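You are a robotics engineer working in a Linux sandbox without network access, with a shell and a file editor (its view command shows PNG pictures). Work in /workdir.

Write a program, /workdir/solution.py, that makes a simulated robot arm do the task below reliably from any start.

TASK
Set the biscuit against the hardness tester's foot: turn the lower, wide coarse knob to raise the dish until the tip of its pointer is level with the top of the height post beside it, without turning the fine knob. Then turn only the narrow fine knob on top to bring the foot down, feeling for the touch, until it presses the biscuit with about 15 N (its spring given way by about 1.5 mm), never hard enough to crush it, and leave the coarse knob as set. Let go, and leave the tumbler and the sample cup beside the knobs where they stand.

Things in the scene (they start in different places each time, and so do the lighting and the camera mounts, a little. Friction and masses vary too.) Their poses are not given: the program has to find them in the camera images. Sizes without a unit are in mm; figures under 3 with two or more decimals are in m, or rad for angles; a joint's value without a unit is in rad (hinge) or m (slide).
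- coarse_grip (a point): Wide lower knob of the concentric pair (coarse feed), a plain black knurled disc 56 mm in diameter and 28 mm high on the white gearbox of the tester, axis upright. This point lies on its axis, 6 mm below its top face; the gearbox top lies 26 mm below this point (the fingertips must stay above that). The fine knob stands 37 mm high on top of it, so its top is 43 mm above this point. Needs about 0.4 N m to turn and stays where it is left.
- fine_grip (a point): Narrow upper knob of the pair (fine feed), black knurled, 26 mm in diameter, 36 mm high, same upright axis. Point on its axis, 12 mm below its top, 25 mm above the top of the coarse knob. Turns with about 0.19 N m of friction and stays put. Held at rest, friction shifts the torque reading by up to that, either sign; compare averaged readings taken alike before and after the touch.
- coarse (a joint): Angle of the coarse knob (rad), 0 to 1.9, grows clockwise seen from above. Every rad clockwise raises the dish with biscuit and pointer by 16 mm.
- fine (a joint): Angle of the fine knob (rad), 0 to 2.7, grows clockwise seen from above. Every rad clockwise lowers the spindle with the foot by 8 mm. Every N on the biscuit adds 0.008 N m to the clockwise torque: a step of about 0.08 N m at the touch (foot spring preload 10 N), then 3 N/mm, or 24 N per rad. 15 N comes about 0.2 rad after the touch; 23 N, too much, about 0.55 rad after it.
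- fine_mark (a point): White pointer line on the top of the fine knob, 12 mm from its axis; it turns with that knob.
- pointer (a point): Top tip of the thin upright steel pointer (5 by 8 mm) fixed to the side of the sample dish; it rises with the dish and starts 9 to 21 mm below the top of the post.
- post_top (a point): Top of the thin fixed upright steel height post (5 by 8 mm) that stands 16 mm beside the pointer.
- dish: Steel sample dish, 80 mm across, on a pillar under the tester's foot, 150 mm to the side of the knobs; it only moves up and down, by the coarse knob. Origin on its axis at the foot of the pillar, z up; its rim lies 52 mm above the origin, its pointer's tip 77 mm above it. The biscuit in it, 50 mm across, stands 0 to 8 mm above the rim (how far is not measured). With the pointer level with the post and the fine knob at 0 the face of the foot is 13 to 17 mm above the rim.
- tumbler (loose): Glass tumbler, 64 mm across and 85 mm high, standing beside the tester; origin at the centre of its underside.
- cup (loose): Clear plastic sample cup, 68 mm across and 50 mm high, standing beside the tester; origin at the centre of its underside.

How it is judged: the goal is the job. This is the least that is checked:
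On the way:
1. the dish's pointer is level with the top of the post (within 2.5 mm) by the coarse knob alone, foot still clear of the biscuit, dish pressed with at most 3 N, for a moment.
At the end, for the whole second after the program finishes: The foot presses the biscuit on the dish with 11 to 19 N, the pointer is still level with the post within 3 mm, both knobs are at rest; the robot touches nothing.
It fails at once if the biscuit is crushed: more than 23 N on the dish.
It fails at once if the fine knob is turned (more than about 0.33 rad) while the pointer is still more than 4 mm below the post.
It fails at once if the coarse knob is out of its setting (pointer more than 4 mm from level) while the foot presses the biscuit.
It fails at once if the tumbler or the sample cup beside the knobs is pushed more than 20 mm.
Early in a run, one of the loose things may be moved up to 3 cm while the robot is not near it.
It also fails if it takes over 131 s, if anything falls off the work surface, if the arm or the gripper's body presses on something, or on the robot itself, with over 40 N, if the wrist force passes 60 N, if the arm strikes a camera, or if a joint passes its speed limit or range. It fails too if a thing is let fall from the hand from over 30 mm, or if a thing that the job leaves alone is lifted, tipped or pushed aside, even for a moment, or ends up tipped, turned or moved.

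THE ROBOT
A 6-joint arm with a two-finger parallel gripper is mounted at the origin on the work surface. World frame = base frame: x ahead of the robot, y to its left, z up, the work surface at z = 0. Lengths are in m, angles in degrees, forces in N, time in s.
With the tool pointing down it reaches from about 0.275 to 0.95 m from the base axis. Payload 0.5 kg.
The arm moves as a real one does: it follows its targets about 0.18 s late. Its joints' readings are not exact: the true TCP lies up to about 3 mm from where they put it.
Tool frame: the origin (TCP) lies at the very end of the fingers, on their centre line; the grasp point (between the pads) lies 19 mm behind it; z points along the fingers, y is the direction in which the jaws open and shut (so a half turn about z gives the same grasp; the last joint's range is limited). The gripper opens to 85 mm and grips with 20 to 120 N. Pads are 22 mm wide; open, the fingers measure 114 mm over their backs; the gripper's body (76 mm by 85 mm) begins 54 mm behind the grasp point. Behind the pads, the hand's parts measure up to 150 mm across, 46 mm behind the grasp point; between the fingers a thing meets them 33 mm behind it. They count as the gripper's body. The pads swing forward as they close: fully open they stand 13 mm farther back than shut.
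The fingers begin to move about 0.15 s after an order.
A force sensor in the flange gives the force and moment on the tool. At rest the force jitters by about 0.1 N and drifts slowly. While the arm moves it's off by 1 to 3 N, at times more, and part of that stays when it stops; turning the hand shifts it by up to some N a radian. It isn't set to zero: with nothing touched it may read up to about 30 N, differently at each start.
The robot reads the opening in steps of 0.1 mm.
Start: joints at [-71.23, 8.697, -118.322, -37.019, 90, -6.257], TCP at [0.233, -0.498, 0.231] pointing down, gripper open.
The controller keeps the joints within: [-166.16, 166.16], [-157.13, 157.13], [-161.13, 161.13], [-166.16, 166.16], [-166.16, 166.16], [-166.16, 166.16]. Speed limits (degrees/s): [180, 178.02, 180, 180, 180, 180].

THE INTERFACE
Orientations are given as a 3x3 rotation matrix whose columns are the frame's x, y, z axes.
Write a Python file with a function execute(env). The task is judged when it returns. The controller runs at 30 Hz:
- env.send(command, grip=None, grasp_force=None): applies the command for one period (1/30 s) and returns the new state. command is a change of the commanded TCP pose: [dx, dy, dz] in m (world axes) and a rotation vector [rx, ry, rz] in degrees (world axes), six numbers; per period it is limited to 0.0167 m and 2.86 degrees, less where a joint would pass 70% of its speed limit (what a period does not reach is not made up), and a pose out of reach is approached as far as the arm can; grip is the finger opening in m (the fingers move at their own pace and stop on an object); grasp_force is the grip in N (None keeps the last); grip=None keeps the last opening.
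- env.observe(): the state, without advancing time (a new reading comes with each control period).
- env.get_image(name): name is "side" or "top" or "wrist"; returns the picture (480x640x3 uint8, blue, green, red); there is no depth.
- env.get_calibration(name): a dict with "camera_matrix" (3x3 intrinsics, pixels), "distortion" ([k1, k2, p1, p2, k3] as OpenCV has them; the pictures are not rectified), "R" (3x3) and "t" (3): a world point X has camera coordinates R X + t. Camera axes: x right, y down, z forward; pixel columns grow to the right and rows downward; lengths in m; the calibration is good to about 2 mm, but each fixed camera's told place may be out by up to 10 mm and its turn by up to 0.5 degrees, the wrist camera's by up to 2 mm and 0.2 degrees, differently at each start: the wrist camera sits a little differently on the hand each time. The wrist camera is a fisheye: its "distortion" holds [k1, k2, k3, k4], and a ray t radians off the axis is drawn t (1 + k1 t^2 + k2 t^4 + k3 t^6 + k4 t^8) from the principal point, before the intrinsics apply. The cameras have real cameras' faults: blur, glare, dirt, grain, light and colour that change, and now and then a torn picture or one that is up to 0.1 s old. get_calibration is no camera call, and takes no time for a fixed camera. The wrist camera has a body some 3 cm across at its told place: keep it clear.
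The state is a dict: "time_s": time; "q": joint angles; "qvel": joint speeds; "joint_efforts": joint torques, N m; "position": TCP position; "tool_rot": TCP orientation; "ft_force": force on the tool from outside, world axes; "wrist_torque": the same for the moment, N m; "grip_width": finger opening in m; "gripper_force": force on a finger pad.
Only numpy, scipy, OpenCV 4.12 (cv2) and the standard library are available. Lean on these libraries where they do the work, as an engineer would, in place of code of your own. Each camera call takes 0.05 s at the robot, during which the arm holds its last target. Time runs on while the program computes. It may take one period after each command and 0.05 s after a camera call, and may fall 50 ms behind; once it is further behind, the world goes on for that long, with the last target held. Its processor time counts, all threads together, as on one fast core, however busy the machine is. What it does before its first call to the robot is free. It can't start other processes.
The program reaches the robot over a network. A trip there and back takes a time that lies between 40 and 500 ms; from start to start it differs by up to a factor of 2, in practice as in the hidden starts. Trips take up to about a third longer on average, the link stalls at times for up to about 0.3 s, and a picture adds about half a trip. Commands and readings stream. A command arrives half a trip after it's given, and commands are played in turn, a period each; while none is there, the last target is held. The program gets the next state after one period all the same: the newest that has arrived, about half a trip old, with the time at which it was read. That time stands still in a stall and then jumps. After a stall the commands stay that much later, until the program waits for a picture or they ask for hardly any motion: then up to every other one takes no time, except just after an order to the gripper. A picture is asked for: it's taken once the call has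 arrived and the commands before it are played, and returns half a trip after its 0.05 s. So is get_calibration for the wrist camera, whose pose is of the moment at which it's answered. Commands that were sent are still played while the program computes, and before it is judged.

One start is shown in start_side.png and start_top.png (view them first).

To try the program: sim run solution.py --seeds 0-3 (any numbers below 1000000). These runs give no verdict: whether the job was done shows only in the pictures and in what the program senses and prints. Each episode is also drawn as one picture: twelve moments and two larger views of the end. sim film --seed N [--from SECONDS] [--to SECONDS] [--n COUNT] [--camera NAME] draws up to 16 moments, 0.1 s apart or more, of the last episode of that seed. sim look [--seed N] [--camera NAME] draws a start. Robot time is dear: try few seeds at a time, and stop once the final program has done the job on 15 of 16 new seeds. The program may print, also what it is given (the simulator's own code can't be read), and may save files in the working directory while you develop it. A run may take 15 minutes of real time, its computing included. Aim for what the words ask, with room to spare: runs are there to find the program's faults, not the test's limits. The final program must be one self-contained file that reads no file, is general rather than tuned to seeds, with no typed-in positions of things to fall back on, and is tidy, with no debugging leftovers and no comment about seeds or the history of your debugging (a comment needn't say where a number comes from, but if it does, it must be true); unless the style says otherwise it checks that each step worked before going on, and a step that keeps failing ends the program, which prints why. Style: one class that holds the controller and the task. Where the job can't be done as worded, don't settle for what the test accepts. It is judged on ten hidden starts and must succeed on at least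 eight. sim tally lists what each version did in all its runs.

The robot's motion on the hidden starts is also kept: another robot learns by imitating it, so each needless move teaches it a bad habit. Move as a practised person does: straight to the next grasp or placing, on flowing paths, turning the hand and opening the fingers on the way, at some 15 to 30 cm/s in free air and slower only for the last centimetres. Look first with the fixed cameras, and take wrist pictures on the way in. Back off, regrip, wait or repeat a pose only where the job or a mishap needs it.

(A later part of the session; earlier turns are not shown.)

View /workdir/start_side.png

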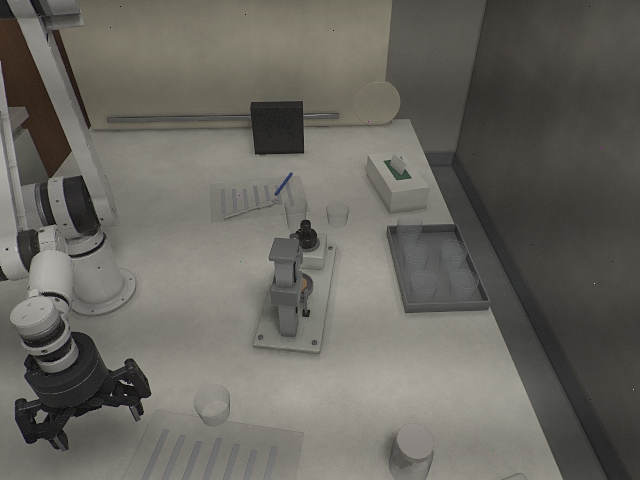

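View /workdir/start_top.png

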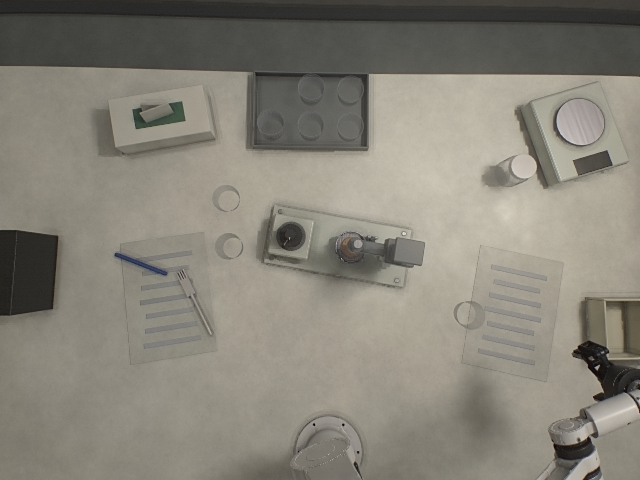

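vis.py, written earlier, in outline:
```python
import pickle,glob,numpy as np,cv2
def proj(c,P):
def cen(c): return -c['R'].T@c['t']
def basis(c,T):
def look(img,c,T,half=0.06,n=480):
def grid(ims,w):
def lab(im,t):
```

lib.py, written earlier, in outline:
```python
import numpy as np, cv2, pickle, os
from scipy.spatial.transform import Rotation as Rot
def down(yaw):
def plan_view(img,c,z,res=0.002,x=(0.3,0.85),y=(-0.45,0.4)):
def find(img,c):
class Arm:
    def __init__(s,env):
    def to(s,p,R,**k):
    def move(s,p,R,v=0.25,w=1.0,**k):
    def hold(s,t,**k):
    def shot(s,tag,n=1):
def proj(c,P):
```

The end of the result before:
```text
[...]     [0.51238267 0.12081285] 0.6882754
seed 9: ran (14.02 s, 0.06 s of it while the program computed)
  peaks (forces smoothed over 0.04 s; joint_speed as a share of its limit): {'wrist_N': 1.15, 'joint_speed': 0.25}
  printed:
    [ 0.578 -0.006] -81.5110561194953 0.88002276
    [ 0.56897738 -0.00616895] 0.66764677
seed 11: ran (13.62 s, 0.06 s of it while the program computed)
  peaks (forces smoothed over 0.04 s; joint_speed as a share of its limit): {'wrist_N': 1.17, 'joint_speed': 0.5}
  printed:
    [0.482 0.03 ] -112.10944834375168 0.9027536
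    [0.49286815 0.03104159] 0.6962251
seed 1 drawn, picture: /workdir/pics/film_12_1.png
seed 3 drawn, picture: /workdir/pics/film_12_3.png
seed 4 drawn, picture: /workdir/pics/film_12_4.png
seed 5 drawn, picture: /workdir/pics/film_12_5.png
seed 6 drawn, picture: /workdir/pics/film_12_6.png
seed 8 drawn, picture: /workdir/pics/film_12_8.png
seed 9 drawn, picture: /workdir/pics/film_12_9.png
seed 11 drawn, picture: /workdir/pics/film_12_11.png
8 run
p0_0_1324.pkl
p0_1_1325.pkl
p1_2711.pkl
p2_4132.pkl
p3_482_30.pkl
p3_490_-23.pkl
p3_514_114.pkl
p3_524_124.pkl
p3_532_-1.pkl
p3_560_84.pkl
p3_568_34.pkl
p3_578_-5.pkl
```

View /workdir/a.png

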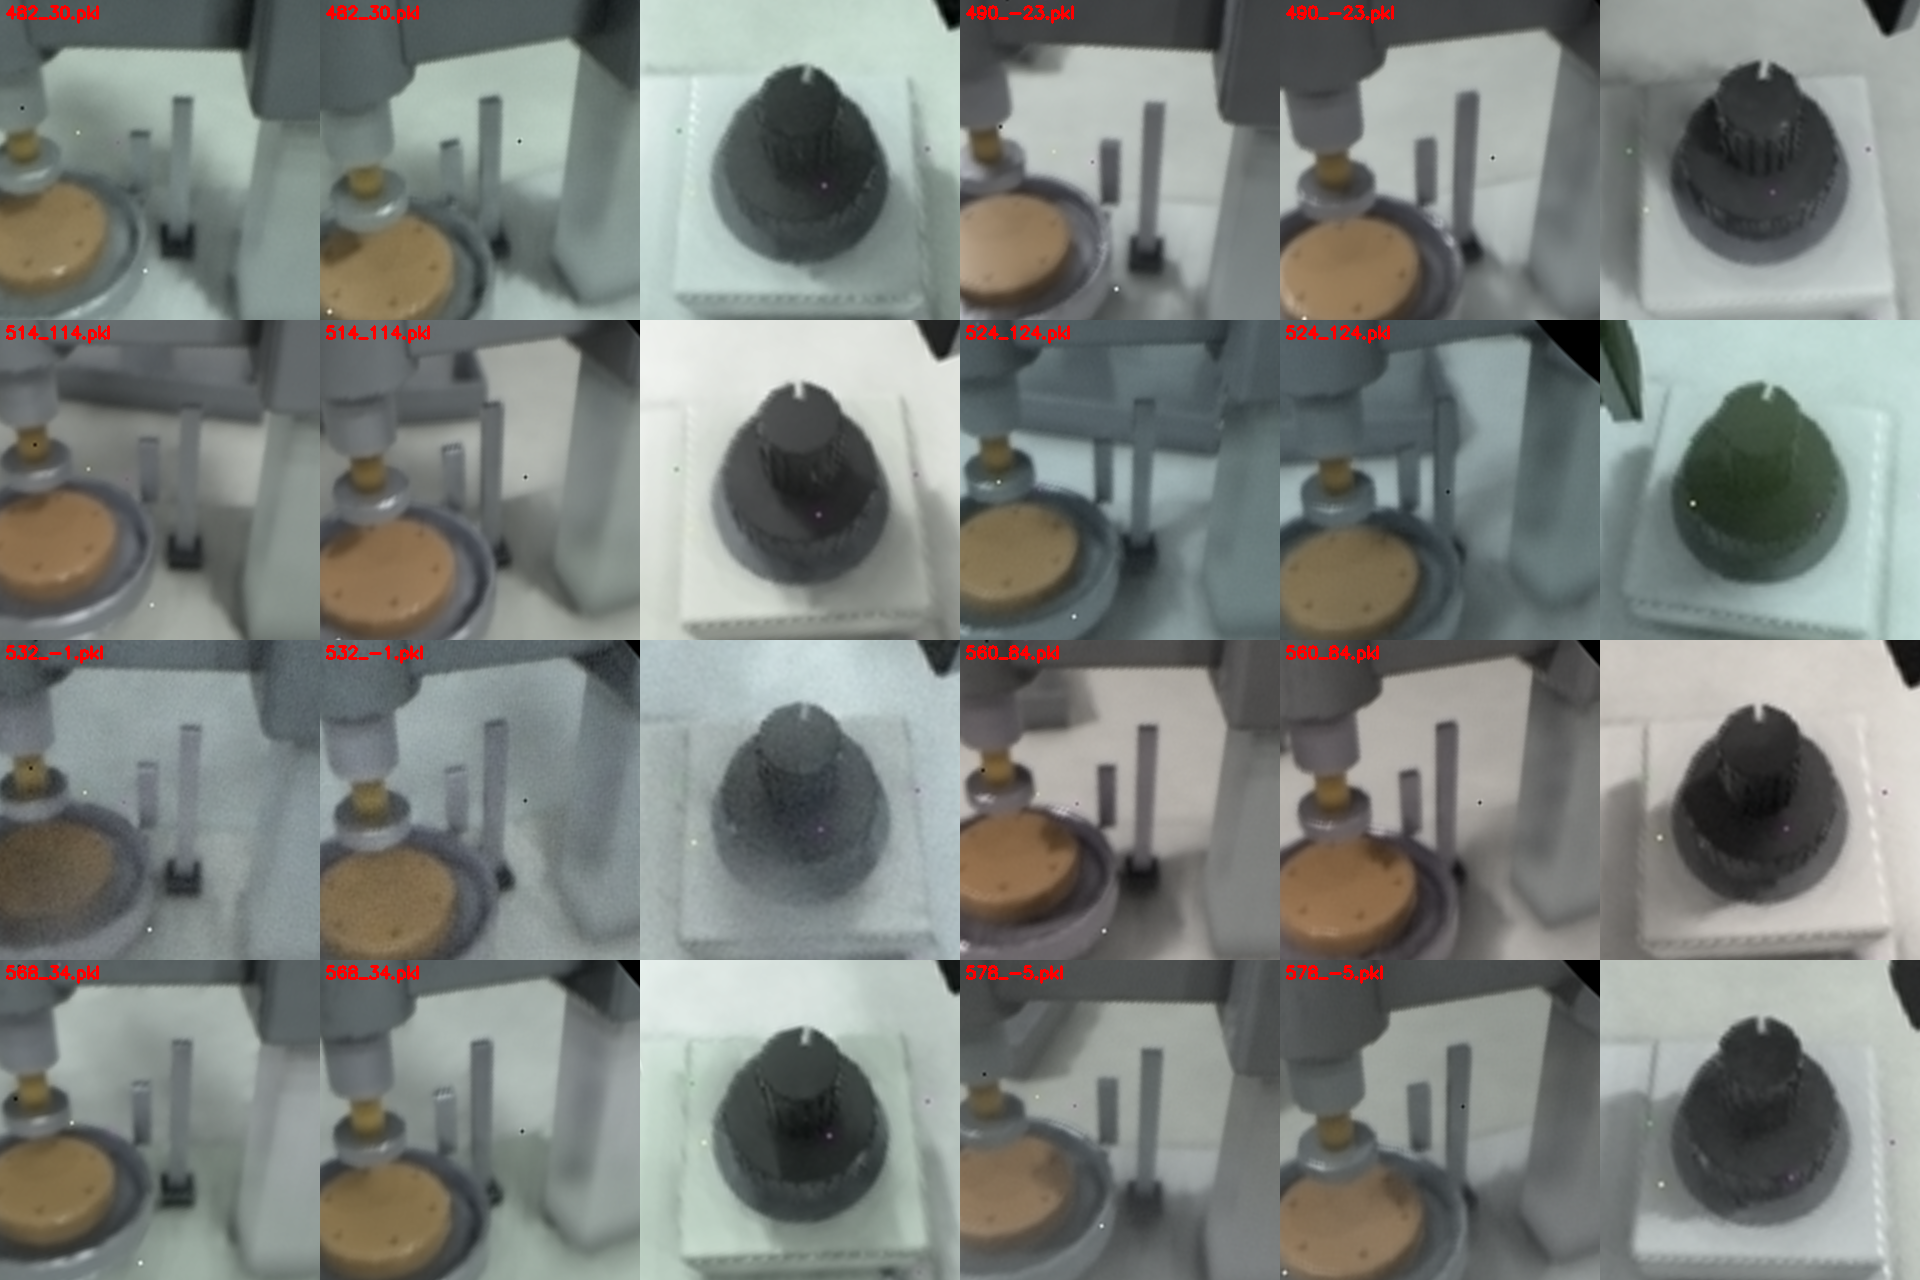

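```bash
cd /workdir; cat > t1.py <<'E'
from vis import *
from lib import knob_fit
def pproj(c,P):
    P=P@c['R'].T+c['t'];n=P[...,:2]/P[...,2:];r2=(n**2).sum(-1,keepdims=True);k=c['distortion']
    n=n*(1+k[0]*r2+k[1]*r2**2+k[4]*r2**3);K=c['camera_matrix'];return (n*[K[0,0],K[1,1]]+K[:2,2]).astype(np.float32)
def ax(yaw):
    u=np.array([np.cos(yaw),np.sin(yaw),0]);return u,np.cross([0,0,1],u)
def refine(img,c,k,yaw):
    g=np.log(cv2.GaussianBlur(img.astype(np.float32).mean(2),(0,0),.7)+10);sc=[];Y=yaw+np.radians(np.arange(-10,10.01,.25))
    a=np.arange(-.055,.29,.002);b=np.r_[np.arange(-.09,-.05,.001),np.arange(.05,.09,.001)]
    for y in Y:
        u,v=ax(y);P=np.r_[k,.01]+a[None,:,None]*u+b[:,None,None]*v
        w=cv2.remap(g,pproj(c,P),None,cv2.INTER_LINEAR).reshape(2,-1,len(a));d=np.tanh(np.diff(w,axis=1)/.02)
        sc.append((d.mean(2)**2).sum())
    return Y[np.argmax(sc)],np.array(sc)
if __name__=='__main__':
  ims=[];tops=[]
  for f in sorted(glob.glob('d/p[23]_*')):
    o=pickle.load(open(f,'rb'));k0=o.get('k0',np.array([.55,-.012]));S=o['shots']
    yaw,sc=refine(o['top'],o['c'],k0,o['yaw']);u,v=ax(yaw)
    print(f,np.degrees([o['yaw'],yaw]),sc.max()/np.median(sc),S[0]['s']['q'][2],np.linalg.norm(S[0]['s']['position'][:2]))
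    for s in S[:2]:
        k,q=knob_fit(s['im'][0],s['c'],k0);e=np.r_[k-o['k'],0];print('   ',np.array([e@u,e@v])*1e3,q,np.array([u,v,[0,0,1]])@(cen(s['c'])-np.r_[o['k'],0]))
        a=np.arange(.16,.23,.00025);z=np.arange(.12,0,-.00025)
        P=np.r_[o['k'],0]+.03*v+a[None,:,None]*u+z[:,None,None]*[0,0,1]
        w=cv2.remap(s['im'][0],proj(s['c'],P).astype(np.float32),None,cv2.INTER_CUBIC)
        w=cv2.normalize(w,None,0,255,cv2.NORM_MINMAX)
        for zz in range(0,480,40): w[zz,:12]=(0,0,255)
        w[80,:]=(0,0,255);w[:10,168]=(0,0,255)
        ims.append(w[:480,:280])
  cv2.imwrite('a.png',grid(ims,6))
E
python3 t1.py
```

View /workdir/a.png

```text
d/p2_4132.pkl [-113.1986 -109.6986] 9.781254 -150.62717527458486 0.37476470252150523
    [-2.3703  0.0712] 0.5590538 [ 0.1816 -0.1299  0.1906]
    [-3.1137  0.1571] 0.70580393 [ 0.1218 -0.1262  0.1906]
d/p3_482_30.pkl [-112.1094 -108.6094] 7.761887 -158.75330522693898 0.3151158513153644
    [ 0.0113 -1.06  ] 0.50873125 [ 0.1964 -0.1311  0.2001]
    [-0.4759 -3.49  ] 0.588096 [ 0.1365 -0.1274  0.2001]
d/p3_490_-23.pkl [-88.3153 -86.5653] 5.170355 -149.7678107374351 0.3804236563834384
    [ 6.2774 -5.4858] 0.33154178 [ 0.2055 -0.127   0.1903]
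    [ 1.0494 -0.9962] 0.59202975 [ 0.1458 -0.1249  0.1906]
d/p3_514_114.pkl [-82.5686 -78.8186] 7.0247617 -148.62141540088174 0.3886176303999475
    [0.4365 2.9501] 0.52623165 [ 0.1987 -0.1328  0.1906]
    [-0.3686  1.024 ] 0.6424247 [ 0.1388 -0.1289  0.1906]
d/p3_524_124.pkl [-76.569 -71.819] 6.352017 -144.9983749059619 0.4137909027519308
    [0.0711 1.7864] 0.66412187 [ 0.1789 -0.1398  0.1906]
    [-0.4428  1.266 ] 0.6964704 [ 0.1191 -0.1348  0.1906]
d/p3_532_-1.pkl [-98.3659 -94.8659] 5.5983143 -148.92656200878756 0.38649087849078506
    [-1.4645  1.4266] 0.5226352 [ 0.1983 -0.134   0.1906]
    [-2.7225  1.6126] 0.58989406 [ 0.1384 -0.1303  0.1906]
d/p3_560_84.pkl [-104.8265  -99.0765] 5.1386914 -148.24811803180657 0.3912180005167559
    [ 5.2887 -4.0287] 0.450773 [ 0.1904 -0.1422  0.1906]
    [ 3.059  -4.4006] 0.6029876 [ 0.1307 -0.1362  0.1906]
d/p3_568_34.pkl [-112.9887 -107.2387] 6.1710005 -148.38972157777823 0.3902216690836157
    [ 2.8597 -2.9971] 0.47134712 [ 0.1888 -0.1474  0.1906]
    [ 1.8265 -4.1783] 0.5227773 [ 0.1291 -0.1414  0.1906]
d/p3_578_-5.pkl [-81.5111 -79.0111] 5.9632607 -135.72083174068447 0.4772907145330653
    [-0.8464 -0.7847] 0.47307262 [ 0.1961 -0.12    0.1905]
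    [-1.4682 -1.0548] 0.6268244 [ 0.1361 -0.1174  0.1906]
```

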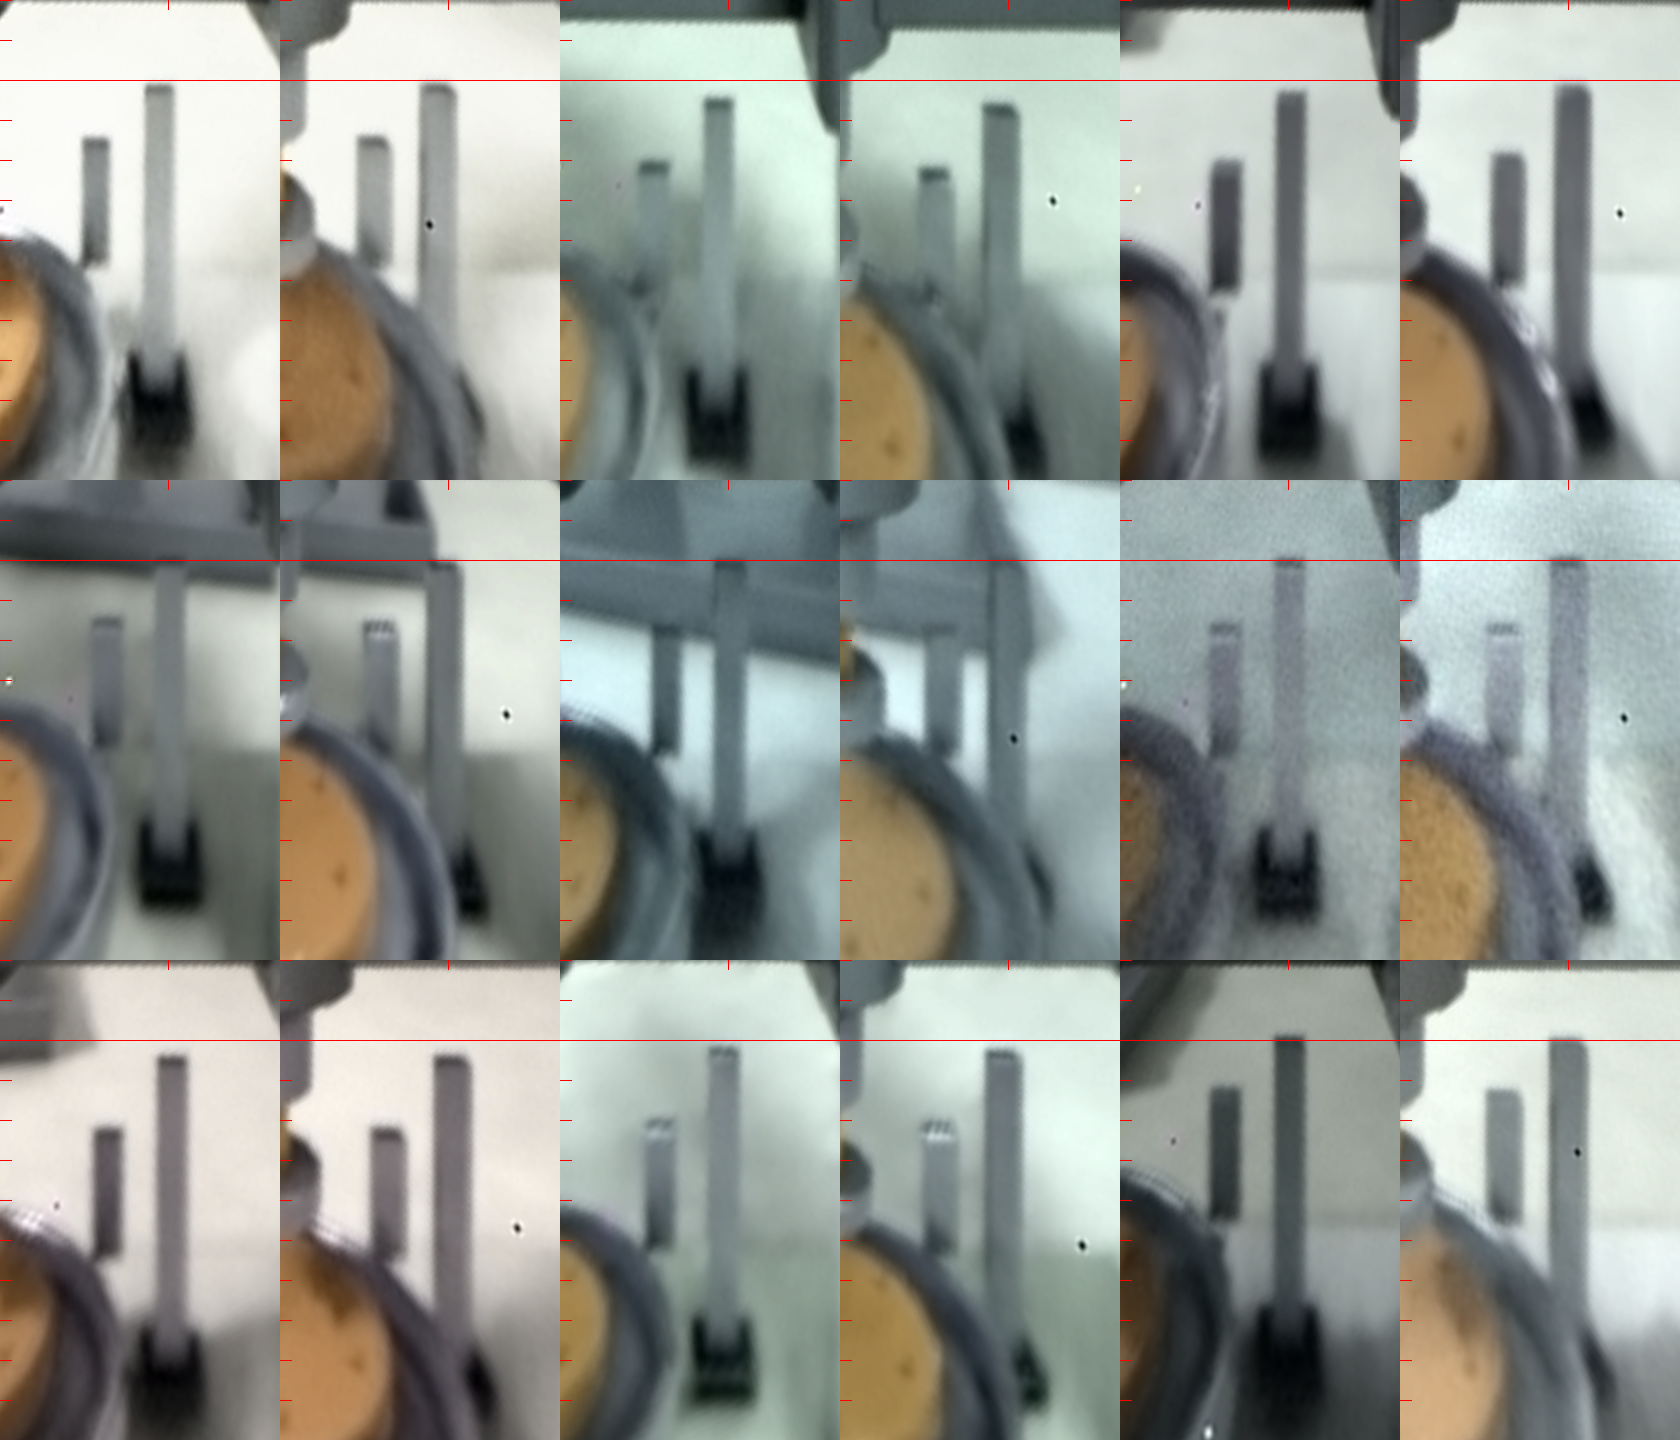

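```bash
cd /workdir; cat > probe4.py <<'E'
import numpy as np, cv2
def execute(env):
    for cam,n in (('wrist',70),('top',30)):
        I=np.array([env.get_image(cam) for i in range(n)]);G=I.mean(3);G/=G.mean((1,2),keepdims=True);m=np.median(G,0)
        d=abs(G-m).mean(2);r=np.sort(d,1)[:,-20:].mean(1);print(cam,np.round(r/np.median(r),1),np.round(I.mean((1,2,3))))
        i=r.argmax();cv2.imwrite('/workdir/d/torn_%s.png'%cam,np.hstack([I[i],cv2.cvtColor(np.clip(abs(G[i]-m)*600,0,255).astype(np.uint8),cv2.COLOR_GRAY2BGR)]))
E
sim run probe4.py --seeds 5; python3 - <<'E'
from vis import *
for f in sorted(glob.glob('d/p3_*')):
    o=pickle.load(open(f,'rb'))
    for s in o['shots']:
        a,b=[i.mean(2)/i.mean() for i in s['im']];d=abs(a-b).mean(1);print('%.1f'%(np.sort(d)[-20:].mean()/np.median(d)),end=' ')
    print(f, o['log'][-1]['time_s'])
cv2.imwrite('a.png',np.vstack([cv2.imread('d/torn_%s.png'%c) for c in('wrist','top')]))
E
```

View /workdir/a.png

```text
seed 5: ran (47.43 s, 1.33 s of it while the program computed)
  peaks (forces smoothed over 0.04 s; joint_speed as a share of its limit): {'wrist_N': 0.03, 'joint_speed': 0.0}
  printed:
    wrist [1.  1.1 1.  1.  1.  1.  1.  1.  1.  1.1 1.  1.  0.9 1.  1.  1.  1.  1.
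     1.  1.  1.  1.  1.1 1.  1.  1.  1.  1.  1.  1.  1.  1.  1.  1.  1.  1.
     1.  1.  1.  1.  1.  1.  1.  1.  1.  1.  1.  1.  1.  1.  1.  1.  1.  1.
     1.  1.  1.  1.  1.  1.  0.9 1.  1.  1.  1.  1.1 1.1 1.  1.  1. ] [107. 107. 106. 107. 106. 107. 107. 107. 106. 107. 107. 106. 107. 107.
     107. 107. 106. 107. 107. 107. 107. 107. 107. 107. 107. 106. 107. 107.
     107. 107. 106. 106. 106. 107. 107. 107. 106. 107. 107. 107. 107. 107.
     107. 107. 107. 107. 107. 106. 107. 107. 106. 107. 107. 106. 107. 106.
     107. 107. 106. 107. 107. 107. 107. 106. 106. 106. 107. 107. 107. 107.]
    top [0.9 0.9 1.  1.3 0.9 1.  1.  1.  1.  1.  1.4 1.1 1.  1.4 1.  1.  1.7 1.4
     1.1 1.2 1.  1.3 1.3 1.4 1.  1.1 1.  1.  1.6 1.1] [159. 159. 159. 159. 159. 159. 158. 159. 159. 159. 159. 159. 159. 159.
     159. 159. 157. 158. 159. 159. 159. 159. 159. 158. 159. 159. 158. 159.
     160. 158.]
1 run
1.4 1.7 1.7 d/p3_482_30.pkl 10.7083
2.4 2.3 1.6 d/p3_490_-23.pkl 10.15
1.5 1.9 1.8 d/p3_514_114.pkl 10.5167
1.4 1.5 1.6 d/p3_524_124.pkl 11.1167
1.5 1.5 1.5 d/p3_532_-1.pkl 9.8083
1.3 1.6 1.4 d/p3_560_84.pkl 10.425
1.5 1.8 1.7 d/p3_568_34.pkl 11.4083
1.4 1.5 1.5 d/p3_578_-5.pkl 10.6333
```

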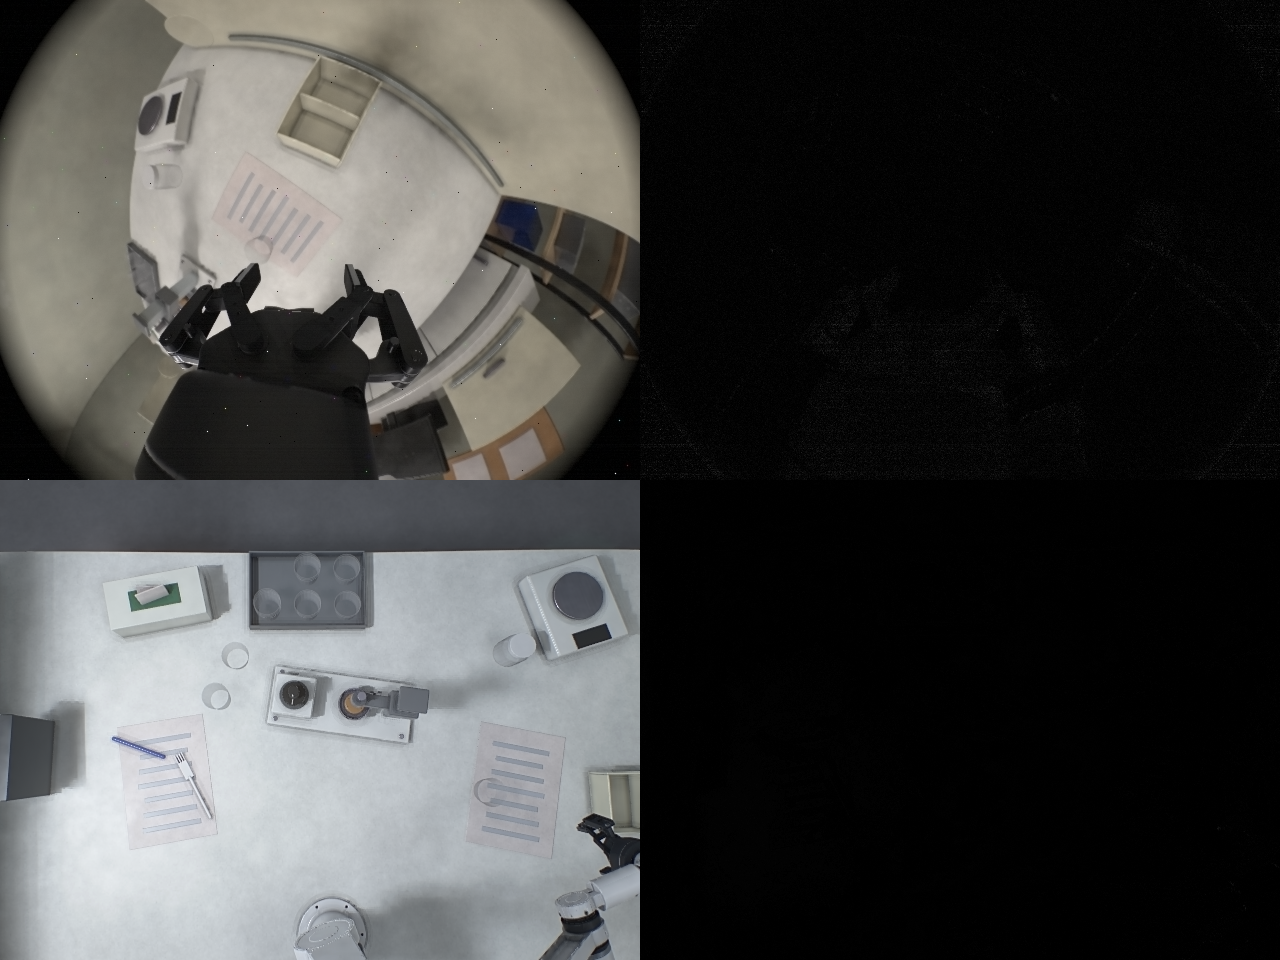

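```bash
cd /workdir; mkdir -p tops; for s in $(seq 100 159); do f=$(sim look --seed $s --camera top | awk '{print $2}'); mv $f tops/$s.png; done
python3 - <<'E'
from vis import *
from lib import find
from t1 import refine,ax
o=pickle.load(open(sorted(glob.glob('d/p0_*'))[0],'rb'));c=o['top_c']
A=[];ims=[]
for f in sorted(glob.glob('tops/*')):
    im=cv2.imread(f);k,y,s=find(im,c);y2,sc=refine(im,c,k,y);u,v=ax(y2)
    A.append([*k,np.degrees(y2),np.degrees(y2-y),s,sc.max()/np.median(sc),*(k+.15*u[:2]),*(k+.25*u[:2])]);ims.append(im[150:310,200:440])
A=np.array(A);print(A.min(0));print(A.max(0));print(np.corrcoef(A[:,[0,1,2,6,7]].T)[2]);print(np.sort(np.hypot(A[:,8],A[:,9]))[:8])
cv2.imwrite('a.png',grid(ims,8))
L=[l for f in glob.glob('d/p[123]_*') for l in pickle.load(open(f,'rb'))['log']]
P=np.array([l['position'] for l in L]);q=np.radians([l['q'][2] for l in L]);r=np.hypot(P[:,0],P[:,1]);rr=np.sqrt(r**2-.06**2)
from scipy.optimize import least_squares
f=lambda p,rr,z:p[0]+p[1]*((rr-p[2])**2+(z-p[3])**2)
s=least_squares(lambda p:f(p,rr,P[:,2])-np.cos(q),[-1,2,0.1,0]);print(s.x,abs(s.fun).max())
for z in(.05,.1,.15,.2,.23): print(z,[round(float(np.degrees(np.arccos(max(-1,f(s.x,np.sqrt(r*r-.0036),z))))),1) for r in(.27,.28,.29,.3,.31,.32,.33,.34)])
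E
```

View /workdir/a.png

```text
[   0.482    -0.084  -110.5675   -1.25      0.8316    1.2861    0.4549   -0.2283    0.4262   -0.3244]
[  0.602    0.1    -45.625    6.75     0.9242  11.6426   0.615   -0.0072   0.6708  -0.0787]
[-0.2859  0.0317  1.      0.5984  0.0729]
[0.4512 0.4761 0.4878 0.5102 0.5124 0.5215 0.5299 0.5367]
[-1.0008  2.8118  0.1552  0.047 ] 0.008268243766229255
0.05 [165.5, 164.0, 162.6, 161.2, 159.8, 158.4, 157.0, 155.5]
0.1 [163.8, 162.5, 161.2, 159.8, 158.5, 157.2, 155.8, 154.5]
0.15 [159.7, 158.7, 157.6, 156.5, 155.3, 154.1, 152.9, 151.7]
0.2 [154.4, 153.6, 152.7, 151.7, 150.8, 149.7, 148.7, 147.6]
0.23 [150.9, 150.1, 149.3, 148.5, 147.6, 146.7, 145.7, 144.7]
```

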